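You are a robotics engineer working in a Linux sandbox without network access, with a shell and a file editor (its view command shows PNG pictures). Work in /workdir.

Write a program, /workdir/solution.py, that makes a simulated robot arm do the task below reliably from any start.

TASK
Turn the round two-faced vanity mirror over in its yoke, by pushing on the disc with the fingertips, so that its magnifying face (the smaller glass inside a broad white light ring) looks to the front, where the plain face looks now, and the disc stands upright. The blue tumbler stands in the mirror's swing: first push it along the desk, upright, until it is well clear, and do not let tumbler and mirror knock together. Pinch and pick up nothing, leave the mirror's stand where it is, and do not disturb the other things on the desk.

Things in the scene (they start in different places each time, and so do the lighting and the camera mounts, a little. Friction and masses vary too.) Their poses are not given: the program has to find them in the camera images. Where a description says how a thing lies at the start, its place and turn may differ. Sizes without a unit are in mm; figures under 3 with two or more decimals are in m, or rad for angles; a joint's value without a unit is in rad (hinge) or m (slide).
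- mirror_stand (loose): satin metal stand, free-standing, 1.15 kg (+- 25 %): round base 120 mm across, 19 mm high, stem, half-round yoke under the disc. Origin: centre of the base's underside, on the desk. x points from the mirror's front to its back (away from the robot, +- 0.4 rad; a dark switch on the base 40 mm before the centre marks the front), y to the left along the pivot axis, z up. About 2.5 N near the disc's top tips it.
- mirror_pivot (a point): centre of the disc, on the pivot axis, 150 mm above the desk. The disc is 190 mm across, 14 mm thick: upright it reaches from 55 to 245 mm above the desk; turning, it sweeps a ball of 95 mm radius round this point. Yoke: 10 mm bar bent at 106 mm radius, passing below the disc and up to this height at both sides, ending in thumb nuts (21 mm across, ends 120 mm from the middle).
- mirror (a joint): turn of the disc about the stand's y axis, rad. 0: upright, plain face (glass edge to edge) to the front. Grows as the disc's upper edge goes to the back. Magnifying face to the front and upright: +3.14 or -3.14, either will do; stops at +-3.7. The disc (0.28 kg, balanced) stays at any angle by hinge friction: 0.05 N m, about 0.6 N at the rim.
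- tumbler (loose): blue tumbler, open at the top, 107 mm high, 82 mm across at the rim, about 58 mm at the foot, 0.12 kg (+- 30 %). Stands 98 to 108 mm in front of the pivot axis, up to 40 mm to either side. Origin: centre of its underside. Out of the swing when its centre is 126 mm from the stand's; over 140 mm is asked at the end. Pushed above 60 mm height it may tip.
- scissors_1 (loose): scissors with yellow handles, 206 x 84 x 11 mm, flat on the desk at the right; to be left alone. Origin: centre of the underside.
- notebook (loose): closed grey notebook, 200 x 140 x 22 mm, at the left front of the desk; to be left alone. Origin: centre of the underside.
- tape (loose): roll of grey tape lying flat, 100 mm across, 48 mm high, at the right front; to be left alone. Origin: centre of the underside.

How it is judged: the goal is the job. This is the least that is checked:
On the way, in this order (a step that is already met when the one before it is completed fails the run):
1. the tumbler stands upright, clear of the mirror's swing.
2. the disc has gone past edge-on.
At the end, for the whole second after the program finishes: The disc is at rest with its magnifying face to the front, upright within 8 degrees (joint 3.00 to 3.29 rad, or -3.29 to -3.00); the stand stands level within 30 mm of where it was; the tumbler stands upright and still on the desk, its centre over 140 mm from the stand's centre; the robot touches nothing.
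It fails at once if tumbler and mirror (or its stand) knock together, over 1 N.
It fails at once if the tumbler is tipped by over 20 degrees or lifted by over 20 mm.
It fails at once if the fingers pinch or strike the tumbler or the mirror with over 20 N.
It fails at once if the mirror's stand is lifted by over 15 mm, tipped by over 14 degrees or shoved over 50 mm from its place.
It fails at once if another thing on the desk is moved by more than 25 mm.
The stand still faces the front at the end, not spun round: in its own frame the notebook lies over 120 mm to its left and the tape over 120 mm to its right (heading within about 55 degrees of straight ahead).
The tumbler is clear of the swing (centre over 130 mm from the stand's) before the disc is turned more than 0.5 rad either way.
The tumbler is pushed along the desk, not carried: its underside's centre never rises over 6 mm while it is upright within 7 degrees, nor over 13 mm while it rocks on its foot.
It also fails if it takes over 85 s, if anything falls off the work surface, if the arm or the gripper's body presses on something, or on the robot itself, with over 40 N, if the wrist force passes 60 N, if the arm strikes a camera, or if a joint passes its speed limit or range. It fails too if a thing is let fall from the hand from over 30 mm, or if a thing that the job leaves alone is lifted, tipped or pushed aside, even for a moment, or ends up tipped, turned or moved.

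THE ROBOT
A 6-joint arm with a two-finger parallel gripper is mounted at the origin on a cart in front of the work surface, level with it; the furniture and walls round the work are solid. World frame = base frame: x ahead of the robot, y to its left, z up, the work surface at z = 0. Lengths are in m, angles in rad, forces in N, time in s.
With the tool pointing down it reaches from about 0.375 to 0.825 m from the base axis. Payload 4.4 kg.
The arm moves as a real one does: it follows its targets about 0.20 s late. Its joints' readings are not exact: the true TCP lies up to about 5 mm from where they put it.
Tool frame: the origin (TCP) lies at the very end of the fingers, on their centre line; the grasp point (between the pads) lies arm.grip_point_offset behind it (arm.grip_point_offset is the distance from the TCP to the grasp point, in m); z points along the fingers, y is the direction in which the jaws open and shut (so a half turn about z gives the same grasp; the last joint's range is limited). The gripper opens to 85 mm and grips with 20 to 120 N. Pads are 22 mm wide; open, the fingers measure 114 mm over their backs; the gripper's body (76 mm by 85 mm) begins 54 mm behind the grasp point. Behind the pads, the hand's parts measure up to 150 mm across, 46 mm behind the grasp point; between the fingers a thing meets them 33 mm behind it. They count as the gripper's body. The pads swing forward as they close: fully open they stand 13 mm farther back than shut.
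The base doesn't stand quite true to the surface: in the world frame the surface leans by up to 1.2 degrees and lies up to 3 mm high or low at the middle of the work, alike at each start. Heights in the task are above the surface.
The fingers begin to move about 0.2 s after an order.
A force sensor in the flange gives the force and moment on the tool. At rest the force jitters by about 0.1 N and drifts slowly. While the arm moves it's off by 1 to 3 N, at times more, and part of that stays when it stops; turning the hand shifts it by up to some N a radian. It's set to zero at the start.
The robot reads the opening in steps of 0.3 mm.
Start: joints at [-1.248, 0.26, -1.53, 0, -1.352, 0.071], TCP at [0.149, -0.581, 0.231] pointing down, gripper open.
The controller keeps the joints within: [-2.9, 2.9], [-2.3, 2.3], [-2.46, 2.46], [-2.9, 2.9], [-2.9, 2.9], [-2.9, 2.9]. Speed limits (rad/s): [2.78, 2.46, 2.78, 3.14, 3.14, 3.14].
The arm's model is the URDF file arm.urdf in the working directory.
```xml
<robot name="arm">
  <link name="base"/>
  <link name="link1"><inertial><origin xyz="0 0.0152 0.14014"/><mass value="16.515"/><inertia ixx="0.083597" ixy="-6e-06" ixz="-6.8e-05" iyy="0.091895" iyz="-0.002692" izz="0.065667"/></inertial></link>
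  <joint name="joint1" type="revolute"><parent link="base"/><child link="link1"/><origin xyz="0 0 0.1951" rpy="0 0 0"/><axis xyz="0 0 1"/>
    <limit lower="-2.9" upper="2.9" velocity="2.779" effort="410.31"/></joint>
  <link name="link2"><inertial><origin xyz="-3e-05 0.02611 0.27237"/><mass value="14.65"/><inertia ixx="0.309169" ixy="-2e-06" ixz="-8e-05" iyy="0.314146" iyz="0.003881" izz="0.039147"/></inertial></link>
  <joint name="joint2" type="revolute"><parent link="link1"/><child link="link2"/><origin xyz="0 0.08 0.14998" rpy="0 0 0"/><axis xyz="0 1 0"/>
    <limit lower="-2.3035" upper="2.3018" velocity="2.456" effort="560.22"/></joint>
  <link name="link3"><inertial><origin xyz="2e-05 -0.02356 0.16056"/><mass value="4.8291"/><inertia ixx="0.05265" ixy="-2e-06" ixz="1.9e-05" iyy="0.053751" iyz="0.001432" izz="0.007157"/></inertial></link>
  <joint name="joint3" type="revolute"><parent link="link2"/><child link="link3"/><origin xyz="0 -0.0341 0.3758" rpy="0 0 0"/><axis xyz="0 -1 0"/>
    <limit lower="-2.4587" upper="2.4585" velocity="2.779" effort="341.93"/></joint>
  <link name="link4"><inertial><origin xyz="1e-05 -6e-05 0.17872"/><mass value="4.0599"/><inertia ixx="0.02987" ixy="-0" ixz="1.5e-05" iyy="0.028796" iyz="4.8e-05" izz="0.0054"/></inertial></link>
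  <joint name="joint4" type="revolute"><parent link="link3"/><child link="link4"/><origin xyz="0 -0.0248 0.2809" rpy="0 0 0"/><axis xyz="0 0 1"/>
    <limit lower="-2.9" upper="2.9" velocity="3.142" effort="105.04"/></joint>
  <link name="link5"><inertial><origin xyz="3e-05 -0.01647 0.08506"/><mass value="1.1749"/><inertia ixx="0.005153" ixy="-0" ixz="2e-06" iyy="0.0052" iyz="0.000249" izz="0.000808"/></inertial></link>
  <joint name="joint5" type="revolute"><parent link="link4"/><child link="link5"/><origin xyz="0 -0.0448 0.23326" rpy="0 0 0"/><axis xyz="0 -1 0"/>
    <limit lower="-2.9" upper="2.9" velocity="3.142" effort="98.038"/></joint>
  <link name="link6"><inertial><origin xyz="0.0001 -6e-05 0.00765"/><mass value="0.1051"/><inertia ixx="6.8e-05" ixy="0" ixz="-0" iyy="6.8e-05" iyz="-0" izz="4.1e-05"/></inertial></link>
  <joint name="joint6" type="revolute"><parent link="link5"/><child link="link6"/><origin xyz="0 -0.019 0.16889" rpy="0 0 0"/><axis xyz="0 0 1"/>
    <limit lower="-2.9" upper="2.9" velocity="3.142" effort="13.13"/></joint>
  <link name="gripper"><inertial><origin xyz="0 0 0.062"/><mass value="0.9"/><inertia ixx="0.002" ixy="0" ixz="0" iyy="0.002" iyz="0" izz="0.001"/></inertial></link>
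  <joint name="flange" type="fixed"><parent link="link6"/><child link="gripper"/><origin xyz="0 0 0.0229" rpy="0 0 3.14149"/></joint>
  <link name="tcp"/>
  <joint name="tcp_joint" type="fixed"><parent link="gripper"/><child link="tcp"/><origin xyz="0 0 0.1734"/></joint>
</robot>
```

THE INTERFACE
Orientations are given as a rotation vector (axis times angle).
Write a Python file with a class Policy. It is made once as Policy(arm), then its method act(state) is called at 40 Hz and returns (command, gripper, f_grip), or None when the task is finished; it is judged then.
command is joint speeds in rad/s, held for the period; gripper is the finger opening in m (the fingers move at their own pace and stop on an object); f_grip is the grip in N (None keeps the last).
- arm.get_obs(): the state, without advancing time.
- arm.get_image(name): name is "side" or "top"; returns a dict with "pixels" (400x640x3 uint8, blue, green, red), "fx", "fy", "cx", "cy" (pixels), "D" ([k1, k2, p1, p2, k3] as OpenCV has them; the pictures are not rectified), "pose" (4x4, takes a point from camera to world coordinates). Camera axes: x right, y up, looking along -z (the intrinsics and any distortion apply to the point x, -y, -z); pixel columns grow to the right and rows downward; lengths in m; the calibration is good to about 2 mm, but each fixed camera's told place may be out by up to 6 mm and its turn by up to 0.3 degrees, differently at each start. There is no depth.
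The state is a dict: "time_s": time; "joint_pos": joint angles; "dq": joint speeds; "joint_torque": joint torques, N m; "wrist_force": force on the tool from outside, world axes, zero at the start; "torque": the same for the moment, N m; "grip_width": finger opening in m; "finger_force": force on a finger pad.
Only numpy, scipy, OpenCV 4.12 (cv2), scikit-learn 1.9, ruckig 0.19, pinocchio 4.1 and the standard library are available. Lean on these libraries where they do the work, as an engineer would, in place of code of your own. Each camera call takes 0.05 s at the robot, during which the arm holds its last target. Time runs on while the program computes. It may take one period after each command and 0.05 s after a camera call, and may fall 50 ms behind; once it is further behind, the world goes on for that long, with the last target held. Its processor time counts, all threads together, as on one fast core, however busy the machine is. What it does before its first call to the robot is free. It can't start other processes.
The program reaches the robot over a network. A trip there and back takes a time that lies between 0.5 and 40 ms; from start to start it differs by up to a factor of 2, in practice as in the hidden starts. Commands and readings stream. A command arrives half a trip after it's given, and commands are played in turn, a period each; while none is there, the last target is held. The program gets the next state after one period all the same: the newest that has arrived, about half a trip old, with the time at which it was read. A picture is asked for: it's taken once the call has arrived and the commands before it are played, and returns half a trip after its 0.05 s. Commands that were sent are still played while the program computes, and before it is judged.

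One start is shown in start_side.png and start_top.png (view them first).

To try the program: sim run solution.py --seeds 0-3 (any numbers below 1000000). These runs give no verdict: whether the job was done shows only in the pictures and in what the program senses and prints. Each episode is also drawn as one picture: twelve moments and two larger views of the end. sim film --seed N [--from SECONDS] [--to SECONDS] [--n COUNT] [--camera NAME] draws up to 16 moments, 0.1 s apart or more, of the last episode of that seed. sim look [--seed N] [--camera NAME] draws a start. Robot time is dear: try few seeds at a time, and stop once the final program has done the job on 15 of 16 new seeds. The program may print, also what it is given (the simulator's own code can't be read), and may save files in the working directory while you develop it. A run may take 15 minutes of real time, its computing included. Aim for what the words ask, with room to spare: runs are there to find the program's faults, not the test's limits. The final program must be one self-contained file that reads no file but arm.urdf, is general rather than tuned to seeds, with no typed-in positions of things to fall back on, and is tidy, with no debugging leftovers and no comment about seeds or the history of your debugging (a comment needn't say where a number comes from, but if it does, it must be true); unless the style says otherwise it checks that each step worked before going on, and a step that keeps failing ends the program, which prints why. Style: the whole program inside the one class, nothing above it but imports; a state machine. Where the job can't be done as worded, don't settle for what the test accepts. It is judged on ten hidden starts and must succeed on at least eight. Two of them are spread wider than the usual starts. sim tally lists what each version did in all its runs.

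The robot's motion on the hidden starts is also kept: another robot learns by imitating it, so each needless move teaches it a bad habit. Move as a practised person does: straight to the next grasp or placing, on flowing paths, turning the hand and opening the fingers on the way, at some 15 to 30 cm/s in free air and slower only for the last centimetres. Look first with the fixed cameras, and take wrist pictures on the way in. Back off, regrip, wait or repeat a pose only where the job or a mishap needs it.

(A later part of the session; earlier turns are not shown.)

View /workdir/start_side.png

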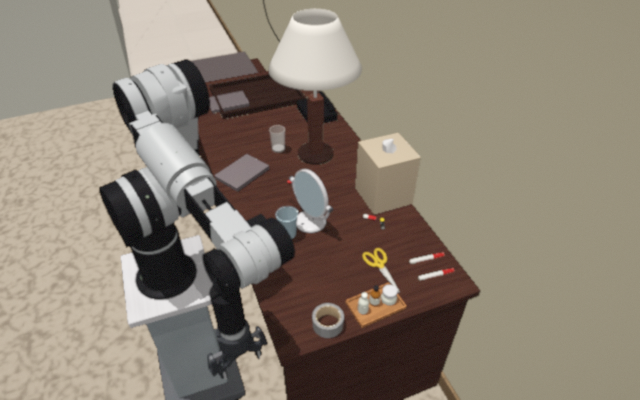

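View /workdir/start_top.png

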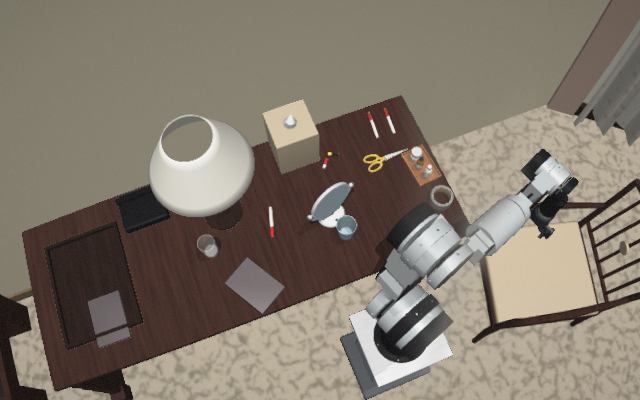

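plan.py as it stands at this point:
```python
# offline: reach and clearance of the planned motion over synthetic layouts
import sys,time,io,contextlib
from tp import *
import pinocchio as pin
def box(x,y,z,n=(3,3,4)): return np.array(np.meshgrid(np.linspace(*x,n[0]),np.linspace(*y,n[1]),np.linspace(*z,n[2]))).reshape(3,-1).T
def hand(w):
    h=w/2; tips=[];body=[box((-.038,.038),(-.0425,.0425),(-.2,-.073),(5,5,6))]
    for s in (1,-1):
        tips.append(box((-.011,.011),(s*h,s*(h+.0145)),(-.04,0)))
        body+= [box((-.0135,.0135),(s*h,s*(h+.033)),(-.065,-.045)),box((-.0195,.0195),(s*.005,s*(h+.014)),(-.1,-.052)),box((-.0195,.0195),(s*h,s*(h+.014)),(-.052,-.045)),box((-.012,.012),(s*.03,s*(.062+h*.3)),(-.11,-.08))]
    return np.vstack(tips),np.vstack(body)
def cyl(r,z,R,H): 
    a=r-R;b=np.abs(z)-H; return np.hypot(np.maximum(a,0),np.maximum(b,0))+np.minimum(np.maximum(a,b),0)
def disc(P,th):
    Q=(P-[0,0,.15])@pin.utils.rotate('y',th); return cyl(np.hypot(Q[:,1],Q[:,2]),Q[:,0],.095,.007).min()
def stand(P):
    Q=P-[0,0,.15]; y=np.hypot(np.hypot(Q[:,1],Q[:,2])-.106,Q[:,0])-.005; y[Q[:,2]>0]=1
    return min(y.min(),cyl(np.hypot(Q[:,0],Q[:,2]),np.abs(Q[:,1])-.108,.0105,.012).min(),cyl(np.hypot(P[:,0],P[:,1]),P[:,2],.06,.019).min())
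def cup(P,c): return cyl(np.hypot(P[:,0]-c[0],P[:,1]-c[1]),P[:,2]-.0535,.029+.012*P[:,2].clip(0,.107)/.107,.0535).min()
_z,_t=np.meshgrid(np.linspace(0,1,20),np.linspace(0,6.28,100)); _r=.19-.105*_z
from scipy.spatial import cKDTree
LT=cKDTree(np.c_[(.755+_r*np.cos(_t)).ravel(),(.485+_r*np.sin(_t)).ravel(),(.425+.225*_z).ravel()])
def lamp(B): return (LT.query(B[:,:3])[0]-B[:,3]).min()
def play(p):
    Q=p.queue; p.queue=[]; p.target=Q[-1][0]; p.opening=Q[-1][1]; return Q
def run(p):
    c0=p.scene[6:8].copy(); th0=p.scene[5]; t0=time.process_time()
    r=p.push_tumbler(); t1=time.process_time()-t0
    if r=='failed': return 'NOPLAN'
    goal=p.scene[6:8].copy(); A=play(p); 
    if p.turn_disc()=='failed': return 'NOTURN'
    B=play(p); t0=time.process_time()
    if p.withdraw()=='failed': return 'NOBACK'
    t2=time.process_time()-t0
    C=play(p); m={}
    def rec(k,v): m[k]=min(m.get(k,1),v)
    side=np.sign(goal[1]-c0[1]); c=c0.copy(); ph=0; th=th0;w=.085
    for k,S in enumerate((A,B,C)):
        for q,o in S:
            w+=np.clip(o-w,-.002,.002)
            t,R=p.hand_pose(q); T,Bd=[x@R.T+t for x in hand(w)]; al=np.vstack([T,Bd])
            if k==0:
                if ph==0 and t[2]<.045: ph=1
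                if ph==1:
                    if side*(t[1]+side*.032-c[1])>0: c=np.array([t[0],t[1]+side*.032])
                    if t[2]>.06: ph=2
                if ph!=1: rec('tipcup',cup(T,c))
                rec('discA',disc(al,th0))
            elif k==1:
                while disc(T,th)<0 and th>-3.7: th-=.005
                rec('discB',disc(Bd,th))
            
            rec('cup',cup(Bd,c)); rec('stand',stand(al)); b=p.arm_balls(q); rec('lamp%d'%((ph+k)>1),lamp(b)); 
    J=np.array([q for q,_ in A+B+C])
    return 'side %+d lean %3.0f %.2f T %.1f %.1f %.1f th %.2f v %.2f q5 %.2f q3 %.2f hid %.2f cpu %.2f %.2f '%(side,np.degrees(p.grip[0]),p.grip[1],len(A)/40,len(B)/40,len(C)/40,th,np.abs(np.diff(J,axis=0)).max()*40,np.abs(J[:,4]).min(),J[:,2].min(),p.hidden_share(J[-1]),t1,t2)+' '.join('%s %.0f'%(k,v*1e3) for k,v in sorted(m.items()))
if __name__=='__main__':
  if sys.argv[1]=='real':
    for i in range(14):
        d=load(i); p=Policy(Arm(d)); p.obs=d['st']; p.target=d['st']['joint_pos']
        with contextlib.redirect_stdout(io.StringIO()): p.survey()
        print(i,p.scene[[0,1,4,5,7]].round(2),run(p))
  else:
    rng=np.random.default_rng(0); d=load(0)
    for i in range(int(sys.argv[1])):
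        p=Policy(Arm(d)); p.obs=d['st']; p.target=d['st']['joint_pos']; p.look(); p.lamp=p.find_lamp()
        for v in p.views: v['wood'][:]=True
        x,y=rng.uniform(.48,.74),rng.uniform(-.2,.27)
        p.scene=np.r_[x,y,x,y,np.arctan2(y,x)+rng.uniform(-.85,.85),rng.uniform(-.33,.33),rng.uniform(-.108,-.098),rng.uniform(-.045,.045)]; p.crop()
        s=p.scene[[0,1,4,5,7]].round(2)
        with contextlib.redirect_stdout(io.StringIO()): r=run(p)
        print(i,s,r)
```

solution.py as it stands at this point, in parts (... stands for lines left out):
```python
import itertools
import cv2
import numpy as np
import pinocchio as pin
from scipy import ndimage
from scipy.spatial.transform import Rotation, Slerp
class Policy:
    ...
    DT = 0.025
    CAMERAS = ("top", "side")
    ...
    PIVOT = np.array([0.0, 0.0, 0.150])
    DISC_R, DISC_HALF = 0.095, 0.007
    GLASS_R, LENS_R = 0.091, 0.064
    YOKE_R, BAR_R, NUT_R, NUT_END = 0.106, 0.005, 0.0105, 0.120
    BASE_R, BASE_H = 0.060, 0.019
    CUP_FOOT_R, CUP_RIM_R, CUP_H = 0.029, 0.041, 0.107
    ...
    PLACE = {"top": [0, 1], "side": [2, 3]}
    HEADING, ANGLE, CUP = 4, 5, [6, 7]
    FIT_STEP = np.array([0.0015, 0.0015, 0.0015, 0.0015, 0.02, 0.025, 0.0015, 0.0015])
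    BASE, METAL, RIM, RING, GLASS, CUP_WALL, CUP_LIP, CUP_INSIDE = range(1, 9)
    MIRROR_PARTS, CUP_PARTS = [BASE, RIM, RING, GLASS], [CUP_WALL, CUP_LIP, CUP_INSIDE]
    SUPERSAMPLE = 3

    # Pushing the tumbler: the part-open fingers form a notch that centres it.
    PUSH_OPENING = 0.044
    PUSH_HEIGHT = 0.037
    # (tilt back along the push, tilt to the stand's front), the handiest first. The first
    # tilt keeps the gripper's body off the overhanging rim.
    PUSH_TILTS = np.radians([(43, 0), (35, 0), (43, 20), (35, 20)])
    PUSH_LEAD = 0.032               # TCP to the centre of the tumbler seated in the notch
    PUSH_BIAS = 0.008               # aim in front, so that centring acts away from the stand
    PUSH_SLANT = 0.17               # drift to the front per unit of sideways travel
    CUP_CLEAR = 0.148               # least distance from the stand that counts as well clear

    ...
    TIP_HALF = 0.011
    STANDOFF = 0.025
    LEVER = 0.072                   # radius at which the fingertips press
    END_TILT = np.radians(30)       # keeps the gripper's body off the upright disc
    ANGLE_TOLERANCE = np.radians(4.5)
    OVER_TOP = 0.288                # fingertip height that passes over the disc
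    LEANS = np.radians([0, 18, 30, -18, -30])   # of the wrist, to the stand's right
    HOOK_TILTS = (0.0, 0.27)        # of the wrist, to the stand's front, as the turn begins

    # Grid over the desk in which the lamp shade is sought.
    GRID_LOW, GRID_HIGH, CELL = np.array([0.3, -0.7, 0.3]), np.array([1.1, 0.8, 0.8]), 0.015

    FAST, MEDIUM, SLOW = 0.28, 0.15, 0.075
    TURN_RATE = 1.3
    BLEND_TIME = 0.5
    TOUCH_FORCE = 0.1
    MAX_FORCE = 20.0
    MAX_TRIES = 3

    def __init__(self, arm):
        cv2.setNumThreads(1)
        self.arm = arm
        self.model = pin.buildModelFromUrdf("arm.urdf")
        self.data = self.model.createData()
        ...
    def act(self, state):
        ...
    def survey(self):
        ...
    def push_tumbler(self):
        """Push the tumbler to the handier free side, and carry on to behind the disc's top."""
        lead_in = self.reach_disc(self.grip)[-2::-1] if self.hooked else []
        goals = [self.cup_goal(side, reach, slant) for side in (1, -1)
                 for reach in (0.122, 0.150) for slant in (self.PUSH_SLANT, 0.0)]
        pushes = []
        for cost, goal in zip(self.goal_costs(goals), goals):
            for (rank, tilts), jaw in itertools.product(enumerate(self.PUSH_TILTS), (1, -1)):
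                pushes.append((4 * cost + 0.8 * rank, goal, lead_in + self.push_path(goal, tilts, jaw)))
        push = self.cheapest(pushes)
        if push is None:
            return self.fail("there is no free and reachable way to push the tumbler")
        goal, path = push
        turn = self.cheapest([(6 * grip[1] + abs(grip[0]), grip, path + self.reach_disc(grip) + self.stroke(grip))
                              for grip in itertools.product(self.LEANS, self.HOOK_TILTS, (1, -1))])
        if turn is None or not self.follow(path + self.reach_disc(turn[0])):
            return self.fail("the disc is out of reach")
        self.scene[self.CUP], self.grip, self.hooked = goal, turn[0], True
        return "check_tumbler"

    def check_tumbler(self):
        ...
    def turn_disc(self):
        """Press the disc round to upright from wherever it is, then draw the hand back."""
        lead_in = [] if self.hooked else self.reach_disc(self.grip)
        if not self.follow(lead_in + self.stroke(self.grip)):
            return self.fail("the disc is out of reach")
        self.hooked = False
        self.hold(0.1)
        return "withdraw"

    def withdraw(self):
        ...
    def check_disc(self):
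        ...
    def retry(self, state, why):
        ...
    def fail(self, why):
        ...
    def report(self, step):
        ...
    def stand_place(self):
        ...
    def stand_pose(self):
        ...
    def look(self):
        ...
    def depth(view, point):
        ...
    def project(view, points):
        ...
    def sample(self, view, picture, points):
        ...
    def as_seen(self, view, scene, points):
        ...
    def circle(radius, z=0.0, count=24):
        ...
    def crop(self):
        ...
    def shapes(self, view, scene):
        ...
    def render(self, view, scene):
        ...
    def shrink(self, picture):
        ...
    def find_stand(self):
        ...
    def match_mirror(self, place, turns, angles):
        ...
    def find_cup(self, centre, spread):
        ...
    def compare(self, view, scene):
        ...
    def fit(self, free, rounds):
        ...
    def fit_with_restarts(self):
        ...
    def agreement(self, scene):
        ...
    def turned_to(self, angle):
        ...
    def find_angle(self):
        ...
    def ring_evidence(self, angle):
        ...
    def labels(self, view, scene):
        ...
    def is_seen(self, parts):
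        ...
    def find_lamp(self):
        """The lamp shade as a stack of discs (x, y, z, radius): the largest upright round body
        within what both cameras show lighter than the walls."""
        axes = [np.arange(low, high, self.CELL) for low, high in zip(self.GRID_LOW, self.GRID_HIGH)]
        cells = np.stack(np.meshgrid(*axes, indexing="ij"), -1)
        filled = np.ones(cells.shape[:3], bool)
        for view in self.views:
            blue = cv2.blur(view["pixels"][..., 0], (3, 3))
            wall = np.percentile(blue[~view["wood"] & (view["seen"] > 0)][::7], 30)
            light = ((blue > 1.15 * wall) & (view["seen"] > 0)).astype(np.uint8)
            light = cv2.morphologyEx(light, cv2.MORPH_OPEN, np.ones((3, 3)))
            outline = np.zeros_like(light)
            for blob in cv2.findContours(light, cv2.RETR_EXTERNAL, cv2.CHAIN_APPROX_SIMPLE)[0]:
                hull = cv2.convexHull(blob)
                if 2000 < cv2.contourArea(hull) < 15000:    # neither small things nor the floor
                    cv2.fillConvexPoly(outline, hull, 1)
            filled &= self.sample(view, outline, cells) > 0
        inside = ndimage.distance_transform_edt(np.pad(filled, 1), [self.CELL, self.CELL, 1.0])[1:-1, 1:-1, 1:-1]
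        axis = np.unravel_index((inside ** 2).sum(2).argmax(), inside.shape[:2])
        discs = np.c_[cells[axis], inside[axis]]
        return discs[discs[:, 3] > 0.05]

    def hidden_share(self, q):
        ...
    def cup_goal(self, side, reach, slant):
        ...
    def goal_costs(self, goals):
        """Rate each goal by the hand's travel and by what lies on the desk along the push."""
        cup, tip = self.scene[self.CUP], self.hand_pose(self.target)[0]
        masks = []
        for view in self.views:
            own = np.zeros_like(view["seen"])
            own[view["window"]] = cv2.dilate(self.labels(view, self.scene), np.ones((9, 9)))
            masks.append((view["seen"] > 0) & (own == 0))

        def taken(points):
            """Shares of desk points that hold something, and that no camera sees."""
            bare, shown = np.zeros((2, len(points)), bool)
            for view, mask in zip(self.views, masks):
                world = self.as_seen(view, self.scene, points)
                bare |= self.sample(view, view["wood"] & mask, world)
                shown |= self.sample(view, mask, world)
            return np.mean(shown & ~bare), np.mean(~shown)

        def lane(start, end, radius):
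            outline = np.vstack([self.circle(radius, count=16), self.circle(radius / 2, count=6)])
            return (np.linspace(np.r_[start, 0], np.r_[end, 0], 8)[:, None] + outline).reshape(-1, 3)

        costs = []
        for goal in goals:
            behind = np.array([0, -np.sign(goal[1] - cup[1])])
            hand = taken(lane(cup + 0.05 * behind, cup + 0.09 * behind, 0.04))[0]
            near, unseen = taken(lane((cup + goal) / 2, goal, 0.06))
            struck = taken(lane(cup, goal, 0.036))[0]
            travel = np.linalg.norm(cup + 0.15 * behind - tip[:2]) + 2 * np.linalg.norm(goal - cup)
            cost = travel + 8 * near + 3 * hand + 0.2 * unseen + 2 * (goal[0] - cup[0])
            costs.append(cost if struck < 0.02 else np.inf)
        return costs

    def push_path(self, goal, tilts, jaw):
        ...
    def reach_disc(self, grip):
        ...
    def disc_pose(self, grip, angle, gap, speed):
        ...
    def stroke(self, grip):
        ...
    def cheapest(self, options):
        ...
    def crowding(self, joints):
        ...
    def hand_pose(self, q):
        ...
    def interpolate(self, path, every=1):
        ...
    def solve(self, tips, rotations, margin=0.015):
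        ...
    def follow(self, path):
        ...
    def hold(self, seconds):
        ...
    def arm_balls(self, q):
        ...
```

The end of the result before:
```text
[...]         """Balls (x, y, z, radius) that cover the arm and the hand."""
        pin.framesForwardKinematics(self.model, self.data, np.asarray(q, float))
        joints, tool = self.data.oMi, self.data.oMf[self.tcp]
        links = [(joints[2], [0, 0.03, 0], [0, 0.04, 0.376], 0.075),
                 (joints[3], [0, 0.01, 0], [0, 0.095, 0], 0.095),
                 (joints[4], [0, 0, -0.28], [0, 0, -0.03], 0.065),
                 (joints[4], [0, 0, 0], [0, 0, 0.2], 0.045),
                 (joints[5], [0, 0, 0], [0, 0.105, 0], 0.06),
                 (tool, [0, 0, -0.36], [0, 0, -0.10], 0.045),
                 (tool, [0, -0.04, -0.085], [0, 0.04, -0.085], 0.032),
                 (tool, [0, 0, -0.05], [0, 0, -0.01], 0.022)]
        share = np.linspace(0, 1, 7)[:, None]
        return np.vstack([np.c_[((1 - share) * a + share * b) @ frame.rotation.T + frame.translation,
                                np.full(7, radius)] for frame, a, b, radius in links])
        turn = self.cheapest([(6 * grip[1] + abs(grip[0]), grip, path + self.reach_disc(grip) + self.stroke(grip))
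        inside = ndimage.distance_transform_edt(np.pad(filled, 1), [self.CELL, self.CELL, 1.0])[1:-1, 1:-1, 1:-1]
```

```bash
cd /workdir; export OMP_NUM_THREADS=1; python - <<'E'
s=open('solution.py').read()
s=s.replace('''        turn = self.cheapest([(6 * grip[1] + abs(grip[0]), grip, path + self.reach_disc(grip) + self.stroke(grip))
                              for grip in itertools.product(self.LEANS, self.HOOK_TILTS, (1, -1))])
''','''        turns = [(abs(grip[0]) + 6 * grip[1], grip, path + self.reach_disc(grip) + self.stroke(grip))
                 for grip in itertools.product(self.LEANS, self.HOOK_TILTS, (1, -1))]
        turn = self.cheapest(turns)
''')
s=s.replace('''        inside = ndimage.distance_transform_edt(np.pad(filled, 1), [self.CELL, self.CELL, 1.0])[1:-1, 1:-1, 1:-1]
''','''        filled[[0, -1]] = filled[:, [0, -1]] = False
        inside = ndimage.distance_transform_edt(filled, [self.CELL, self.CELL, 1.0])    # within each level
''')
s=s.replace("wherever it is, then draw the hand back.","wherever it is.")
s=s.replace('''the handiest first. The first
    # tilt keeps the gripper's body off the overhanging rim.''','''the handiest first. Tilting
    # back keeps the gripper's body off the overhanging rim.''')
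s=s.replace('''            masks.append((view["seen"] > 0) & (own == 0))
''','''            visible = (view["seen"] > 0) & (own == 0)
            shadow = view["pixels"][..., 1] < view["desk"][..., 1]
            masks.append((visible, visible & (view["wood"] | shadow)))
''').replace("for view, mask in zip(self.views, masks):","for view, (visible, desk) in zip(self.views, masks):").replace('''self.sample(view, view["wood"] & mask, world)''',"self.sample(view, desk, world)").replace("self.sample(view, mask, world)","self.sample(view, visible, world)")
s=s.replace('''    TURN_RATE = 1.3
    BLEND_TIME = 0.5
    TOUCH_FORCE = 0.1
    MAX_FORCE = 20.0
''','''    TURN_RATE = 1.3                 # of the hand, rad/s
    BLEND_TIME = 0.5
    TOUCH_FORCE = 0.1               # on a pad
    MAX_FORCE = 20.0                # at the wrist
''').replace("    FAST, MEDIUM, SLOW = 0.28, 0.15, 0.075\n","    # Motion.\n    FAST, MEDIUM, SLOW = 0.28, 0.15, 0.075\n")
open('solution.py','w').write(s)
s=open('plan.py').read()
s=s.replace("    if p.turn_disc()","    va=vis(p)\n    if p.turn_disc()").replace("t2=time.process_time()-t0","t2=time.process_time()-t0").replace("C=play(p); m={}","C=play(p); m={'visA':va/1e3,'visC':vis(p)/1e3}")
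s=s.replace("def run(p):","""def vis(p):
    old=p.views; p.arm.d=dict(p.arm.d,st=dict(joint_pos=p.target)); p.look(); p.crop()
    n=sum((np.isin(p.labels(v,p.scene),p.CUP_PARTS)&(v['seen'][v['window']]>0)).sum() for v in p.views); p.views=old; return n
def run(p):""").replace("    def rec(k,v)","    def rec(k,v)").replace("p.withdraw()","(p.trace.append((0,0)) or p.withdraw())")
open('plan.py','w').write(s)
E
python plan.py real | cut -c1-60,120-; python plan.py 150 > o.txt; grep -E 'NO|lamp. (-|[0-2]?[0-9] )|(cup|discA|discB|stand) (-|[0-6]( |$))|v 2|vis. [0-2]?[0-9]?[0-9]( |$)' o.txt; sed -n 305,480p solution.py
```

```text
0 [ 0.62 -0.01 -0.23  0.08  0.03] side +1 lean  30 0.00 T 7.8 0.02 cup 13 discA 25 discB 13 lamp0 345 lamp1 300 stand 16 tipcup 19 visA 946 visC 439
1 [ 0.56  0.23  0.93  0.05 -0.01] side +1 lean  18 0.27 T 8.4 0.02 cup 13 discA 18 discB 13 lamp0 136 lamp1 76 stand 23 tipcup 20 visA 932 visC 958
2 [ 0.56  0.07  0.07 -0.07  0.02] side +1 lean  18 0.00 T 7.6 0.02 cup 12 discA 25 discB 13 lamp0 307 lamp1 213 stand 19 tipcup 20 visA 935 visC 789
3 [ 0.66 -0.12 -0.14  0.15 -0.01] side +1 lean   0 0.00 T 7.8 0.02 cup 13 discA 24 discB 13 lamp0 449 lamp1 255 stand 27 tipcup 20 visA 686 visC 745
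4 [ 0.62 -0.09 -0.47  0.23 -0.01] side +1 lean  30 0.00 T 7.7 0.02 cup 13 discA 23 discB 13 lamp0 404 lamp1 384 stand 18 tipcup 19 visA 962 visC 599
5 [ 0.67 -0.05 -0.21 -0.19 -0.01] side +1 lean  18 0.00 T 7.9 0.02 cup 14 discA 24 discB 13 lamp0 365 lamp1 298 stand 23 tipcup 20 visA 942 visC 517
6 [ 0.59 -0.13  0.02  0.12  0.01] side +1 lean   0 0.00 T 7.4 0.02 cup 12 discA 24 discB 13 lamp0 459 lamp1 275 stand 17 tipcup 20 visA 648 visC 797
7 [ 0.61 -0.05 -0.78  0.19  0.03] side +1 lean   0 0.00 T 7.3 0.02 cup 13 discA 24 discB 13 lamp0 332 lamp1 154 stand 20 tipcup 20 visA 942 visC 438
8 [ 0.52  0.03 -0.25 -0.15 -0.01] side +1 lean -18 0.00 T 8.2 0.02 cup 13 discA 24 discB 13 lamp0 362 lamp1 113 stand 20 tipcup 20 visA 948 visC 552
9 [ 0.7  -0.15 -0.01 -0.21  0.03] side +1 lean   0 0.00 T 7.7 0.02 cup 13 discA 24 discB 13 lamp0 421 lamp1 279 stand 18 tipcup 20 visA 896 visC 912
10 [ 0.55  0.07 -0.06  0.   -0.03] side +1 lean  18 0.00 T 826 0.02 cup 12 discA 25 discB 13 lamp0 318 lamp1 221 stand 23 tipcup 20 visA 944 visC 806
11 [ 0.55 -0.01 -0.5   0.27  0.03] side +1 lean   0 0.00 T 725 0.02 cup 12 discA 22 discB 13 lamp0 351 lamp1 186 stand 23 tipcup 20 visA 940 visC 532
12 [ 0.64  0.06 -0.54  0.25 -0.02] side +1 lean   0 0.00 T 827 0.02 cup 14 discA 23 discB 13 lamp0 247 lamp1 133 stand 28 tipcup 20 visA 891 visC 437
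13 [ 0.72  0.09 -0.01  0.26  0.04] side +1 lean  18 0.00 T 731 0.02 cup 12 discA 22 discB 13 lamp0 241 lamp1 171 stand 23 tipcup 20 visA 914 visC 895
3 [ 0.56 -0.   -0.8  -0.25  0.01] side -1 lean -18 0.00 T 9.0 3.0 1.2 th -3.14 v 1.80 q5 1.07 q3 -2.17 hid 0.03 cpu 0.23 0.02 cup 10 discA 24 discB 13 lamp0 10 lamp1 35 stand 23 tipcup 19 visA 618 visC 618
6 [ 0.61  0.22  1.08 -0.09 -0.02] side +1 lean  18 0.27 T 8.9 3.2 1.2 th -3.14 v 1.22 q5 1.13 q3 -1.65 hid 0.03 cpu 0.25 0.02 cup 6 discA 21 discB 13 lamp0 96 lamp1 73 stand 23 tipcup 19 visA 818 visC 955
19 [ 0.68  0.04  0.79 -0.29 -0.04] side +1 lean   0 0.00 T 8.7 3.0 1.4 th -3.15 v 1.22 q5 0.77 q3 -1.80 hid 0.03 cpu 0.21 0.02 cup 3 discA 25 discB 13 lamp0 339 lamp1 142 stand 32 tipcup 17 visA 770 visC 995
46 [ 0.7  -0.    0.81  0.31  0.02] side +1 lean   0 0.00 T 8.1 3.5 1.4 th -3.14 v 1.78 q5 0.84 q3 -1.69 hid 0.03 cpu 0.24 0.02 cup 6 discA 17 discB 13 lamp0 301 lamp1 79 stand 20 tipcup 20 visA 601 visC 985
61 [ 0.63 -0.11  0.64 -0.26 -0.01] side +1 lean   0 0.00 T 7.8 3.0 1.4 th -3.14 v 1.16 q5 0.82 q3 -1.86 hid 0.05 cpu 0.24 0.02 cup 6 discA 25 discB 13 lamp0 371 lamp1 276 stand 25 tipcup 19 visA 670 visC 893
88 [ 0.67  0.03  0.89  0.18 -0.02] side +1 lean   0 0.00 T 8.6 3.3 1.4 th -3.14 v 1.47 q5 0.85 q3 -1.76 hid 0.05 cpu 0.21 0.02 cup 3 discA 24 discB 13 lamp0 332 lamp1 80 stand 32 tipcup 17 visA 609 visC 985
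122 [ 0.67  0.07  0.91 -0.05 -0.01] side +1 lean  18 0.00 T 9.6 3.1 1.2 th -3.14 v 1.94 q5 1.19 q3 -1.56 hid 0.02 cpu 0.24 0.02 cup 6 discA 25 discB 13 lamp0 233 lamp1 154 stand 20 tipcup 19 visA 588 visC 736
123 [ 0.53  0.17 -0.08  0.04 -0.03] NOBACK
133 [0.59 0.27 1.03 0.08 0.02] side +1 lean  30 0.27 T 8.5 3.3 1.4 th -3.15 v 1.10 q5 1.26 q3 -1.68 hid 0.03 cpu 0.22 0.02 cup 12 discA 17 discB 12 lamp0 77 lamp1 23 stand 18 tipcup 20 visA 592 visC 945
138 [ 0.72 -0.01  0.53  0.26 -0.04] side +1 lean   0 0.00 T 8.8 3.4 1.5 th -3.14 v 1.48 q5 0.66 q3 -1.79 hid 0.07 cpu 0.24 0.02 cup 6 discA 22 discB 13 lamp0 319 lamp1 120 stand 32 tipcup 19 visA 593 visC 996
        ring, back = unit[:, [2, 0, 1]] @ tilt.T, tilt[:, 0]
        magnifying = (eye - self.PIVOT) @ back > 0
        half = back * self.DISC_HALF * (1 if magnifying else -1)
        face, rim = self.PIVOT + half, self.DISC_R * ring
        disc = [(self.RIM, np.vstack([face + rim, self.PIVOT - half + rim]))]
        if magnifying:
            disc.append((self.RING, face + self.GLASS_R * ring))
        disc.append((self.GLASS, face + (self.LENS_R if magnifying else self.GLASS_R) * ring))
        foot = np.r_[scene[self.CUP], 0.0]
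        top = foot + [0, 0, self.CUP_H]
        lip = top + self.CUP_RIM_R * unit
        parts = [(self.PIVOT, disc),
                 (top, [(self.CUP_WALL, np.vstack([foot + self.CUP_FOOT_R * unit, lip])),
                        (self.CUP_LIP, lip),
                        (self.CUP_INSIDE, top + (self.CUP_RIM_R - 0.004) * unit)])]
        cap = self.NUT_R * unit[::2, [0, 2, 1]]
        for side in (1, -1):
            ends = self.PIVOT + np.outer([side * 0.099, side * self.NUT_END], [0, 1, 0])
            parts.append((ends[1], [(self.METAL, np.vstack([ends[0] + cap, ends[1] + cap]))]))
        parts.sort(key=lambda part: -np.linalg.norm(part[0] - eye))
        base = self.BASE_R * unit
        shapes = [(self.BASE, np.vstack([base, 0.95 * base + [0, 0, self.BASE_H - 0.004]]))]
        return shapes + [shape for _, part in parts for shape in part]

    def render(self, view, scene):
        """Label picture of the view's window, supersampled."""
        rows, cols = view["window"]
        s = self.SUPERSAMPLE
        labels = np.zeros(((rows.stop - rows.start) * s, (cols.stop - cols.start) * s), np.uint8)
        yoke = self.PIVOT - self.circle(self.YOKE_R)[:13, [2, 0, 1]]
        shapes = self.shapes(view, scene)
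        points = np.vstack([yoke] + [shape for _, shape in shapes])
        uv = self.project(view, self.as_seen(view, scene, points)) - [cols.start, rows.start]
        uv = np.rint(((uv + 0.5) * s - 0.5) * 16).astype(np.int32)
        bar = 2 * self.BAR_R * s * view["fx"] / self.depth(view, self.as_seen(view, scene, self.PIVOT))
        start = len(yoke)
        for label, shape in shapes:
            cv2.fillConvexPoly(labels, cv2.convexHull(uv[start:start + len(shape)]), label, shift=4)
            start += len(shape)
            if label == self.BASE:
                cv2.polylines(labels, [uv[:len(yoke)]], False, self.METAL, int(bar), shift=4)
        return labels

    def shrink(self, picture):
        s = 1 / self.SUPERSAMPLE
        small = cv2.resize(picture, None, fx=s, fy=s, interpolation=cv2.INTER_AREA)
        return cv2.GaussianBlur(small.astype(np.float32), (5, 5), 1.0)

    def find_stand(self):
        """Coarse search: places with a bright round base, then matching of the whole mirror."""
        grid = np.mgrid[0.3:0.85:0.01, -0.45:0.45:0.01, 0:1].reshape(3, -1).T[:, None]
        score = np.zeros(len(grid))
        for view in self.views:
            view["bright"] = np.clip(view["contrast"] / 110, 0, 1) * view["seen"]
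            score += self.sample(view, view["bright"], grid + self.circle(0.04, self.BASE_H, 8)).mean(1)
            score += self.sample(view, view["wood"], grid + self.circle(0.085, 0.0, 12)).mean(1)
            score -= self.sample(view, view["wood"], grid + self.PIVOT)[:, 0]
        matches = []
        for _ in range(3):
            place = grid[score.argmax(), 0]
            score[np.linalg.norm(grid[:, 0] - place, axis=1) < 0.05] = -np.inf
            matches.append(self.match_mirror(place, [-0.6, -0.2, 0.2, 0.6], [-0.2, 0.2]))
        place = np.r_[max(matches, key=lambda match: match[0])[1][:4].reshape(2, 2).mean(0), 0.0]
        return self.match_mirror(place, np.linspace(-1.05, 1.05, 15), np.linspace(-0.4, 0.4, 5))[1]

    def match_mirror(self, place, turns, angles):
        """Best correlation, and its scene, over headings (from the bearing) and disc angles."""
        bearing = np.arctan2(place[1], place[0])
        self.scene = np.r_[place[:2], place[:2], bearing, 0.0, -0.103, 0.0]
        self.crop()
        shade = np.zeros(256, np.uint8)
        shade[1:9] = [255, 200, 255, 255, 150, 130, 200, 150]
        slack, best = 7, (-np.inf, None)
        for turn in turns:
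            for angle in angles:
                scene, total = self.scene.copy(), 0.0
                scene[[self.HEADING, self.ANGLE]] = bearing + turn, angle
                for view in self.views:
                    template = self.shrink(cv2.LUT(self.render(view, scene), shade))
                    fits = cv2.matchTemplate(view["bright"][view["window"]],
                                             template[slack:-slack, slack:-slack], cv2.TM_CCOEFF_NORMED)
                    _, peak, _, at = cv2.minMaxLoc(fits)
                    uv = self.project(view, place + [[0, 0, 0], [0.01, 0, 0], [0, 0.01, 0]])
                    shift = np.linalg.solve((uv[1:] - uv[0]).T / 0.01, np.subtract(at, slack))
                    scene[self.PLACE[view["name"]]] += shift
                    total += peak
                best = max(best, (total, scene), key=lambda match: match[0])
        return best

    def find_cup(self, centre, spread):
        """Coarse search for the tumbler among what the mirror does not account for."""
        grid = np.mgrid[-spread[0]:spread[0]:0.004, -spread[1]:spread[1]:0.004, 0:1].reshape(3, -1).T
        grid += np.r_[centre, 0.0]
        body = np.vstack([self.circle(radius, z, 10) for radius, z in
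                          ((0.026, 0.0), (0.032, 0.05), (0.038, self.CUP_H), (0.02, self.CUP_H))])
        score = np.zeros(len(grid))
        for view in self.views:
            evidence = np.clip(view["contrast"] / 20 - 1, -1, 1) * view["seen"]
            labels = self.labels(view, np.r_[self.scene[:6], 1.0, 0.0])
            evidence[view["window"]][cv2.dilate(labels, None) > 0] = 0.3
            score += self.sample(view, evidence, self.as_seen(view, self.scene, grid[:, None] + body)).mean(1)
        self.scene[self.CUP] = grid[score.argmax(), :2]

    def compare(self, view, scene):
        """Fit a colour to each label; return colours, residual picture and robust weights."""
        window = view["window"]
        labels = self.render(view, scene)
        cover = np.stack([self.shrink(cv2.compare(labels, k, cv2.CMP_EQ)).ravel()
                          for k in range(1, 9)], 1) / 255
        desk = view["desk"][window].reshape(-1, 3)
        picture = cv2.GaussianBlur(view["pixels"][window], (5, 5), 0.75).reshape(-1, 3) - desk
        seen = view["seen"][window].ravel()
        weight = seen
        for _ in range(2):
            weighted = cover.T * weight
            # A label that covers next to nothing falls back to mid grey.
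            colours = np.linalg.solve(weighted @ cover + np.eye(8), weighted @ picture + 90.0)
            residual = picture - cover @ colours
            weight = seen / (1 + (residual ** 2).mean(1) / 20 ** 2)
        return colours, residual, weight

    def fit(self, free, rounds):
        """Refine the chosen scene entries by robust Gauss-Newton on the pixel colours."""
        free = list(free)
        for _ in range(rounds):
            normal, gradient = np.eye(len(free)) * 300.0, np.zeros(len(free))
            for view in self.views:
                colours, residual, weight = self.compare(view, self.scene)
                shade = np.zeros(256, np.uint8)
                shade[:9] = np.clip(np.r_[0, colours[:, 0]] + 20, 0, 255)
                jacobian = np.zeros((len(free), len(weight)))
                for row, index in enumerate(free):
                    if index >= self.HEADING or index in self.PLACE[view["name"]]:
                        step = np.eye(8)[index] * self.FIT_STEP
                        ahead, behind = (self.shrink(cv2.LUT(self.render(view, self.scene + d), shade))
                                         for d in (step, -step))
                        jacobian[row] = (ahead - behind).ravel() / 2
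                normal += (jacobian * weight) @ jacobian.T
                gradient += (jacobian * weight) @ residual[:, 0]
            move = np.clip(1.4 * np.linalg.solve(normal, gradient), -4, 4)
            self.scene[free] += move * self.FIT_STEP[free]
            if np.abs(move).max() < 0.15:
                break

    def fit_with_restarts(self):
        """Fit the whole scene; a disc seen nearly edge-on can trap the fit, so nudge it both ways."""
        self.fit(range(8), 10)
        scenes = [self.scene]
        for nudge in (0.08, -0.08):
            self.scene = scenes[0].copy()
            self.scene[[self.HEADING, self.ANGLE]] += nudge
            self.fit(range(8), 8)
            scenes.append(self.scene)
        self.scene = max(scenes, key=self.agreement)

    def agreement(self, scene):
        return sum(self.compare(view, scene)[2].sum() for view in self.views)

    def turned_to(self, angle):
        scene = self.scene.copy()
        scene[self.ANGLE] = angle
        return scene

    def find_angle(self):
        """Measure the disc's angle. Its outline gives it up to a half turn; it counts as turned
        over unless the fingers missed it and the light ring is not at the front."""
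        self.scene = max(map(self.turned_to, -np.pi + np.pi / 16 * np.arange(-3, 13)), key=self.agreement)
        self.fit([self.ANGLE], 4)
        angle = self.scene[self.ANGLE]
        if (not self.carried_round and angle + np.pi < 0.6
                and self.ring_evidence(angle + np.pi) > self.ring_evidence(angle) + 3):
            self.scene[self.ANGLE] += np.pi

    def ring_evidence(self, angle):
        """Positive if, with the disc at this angle, the ring shows warmer than the bluish glass."""
        evidence = 0.0
```

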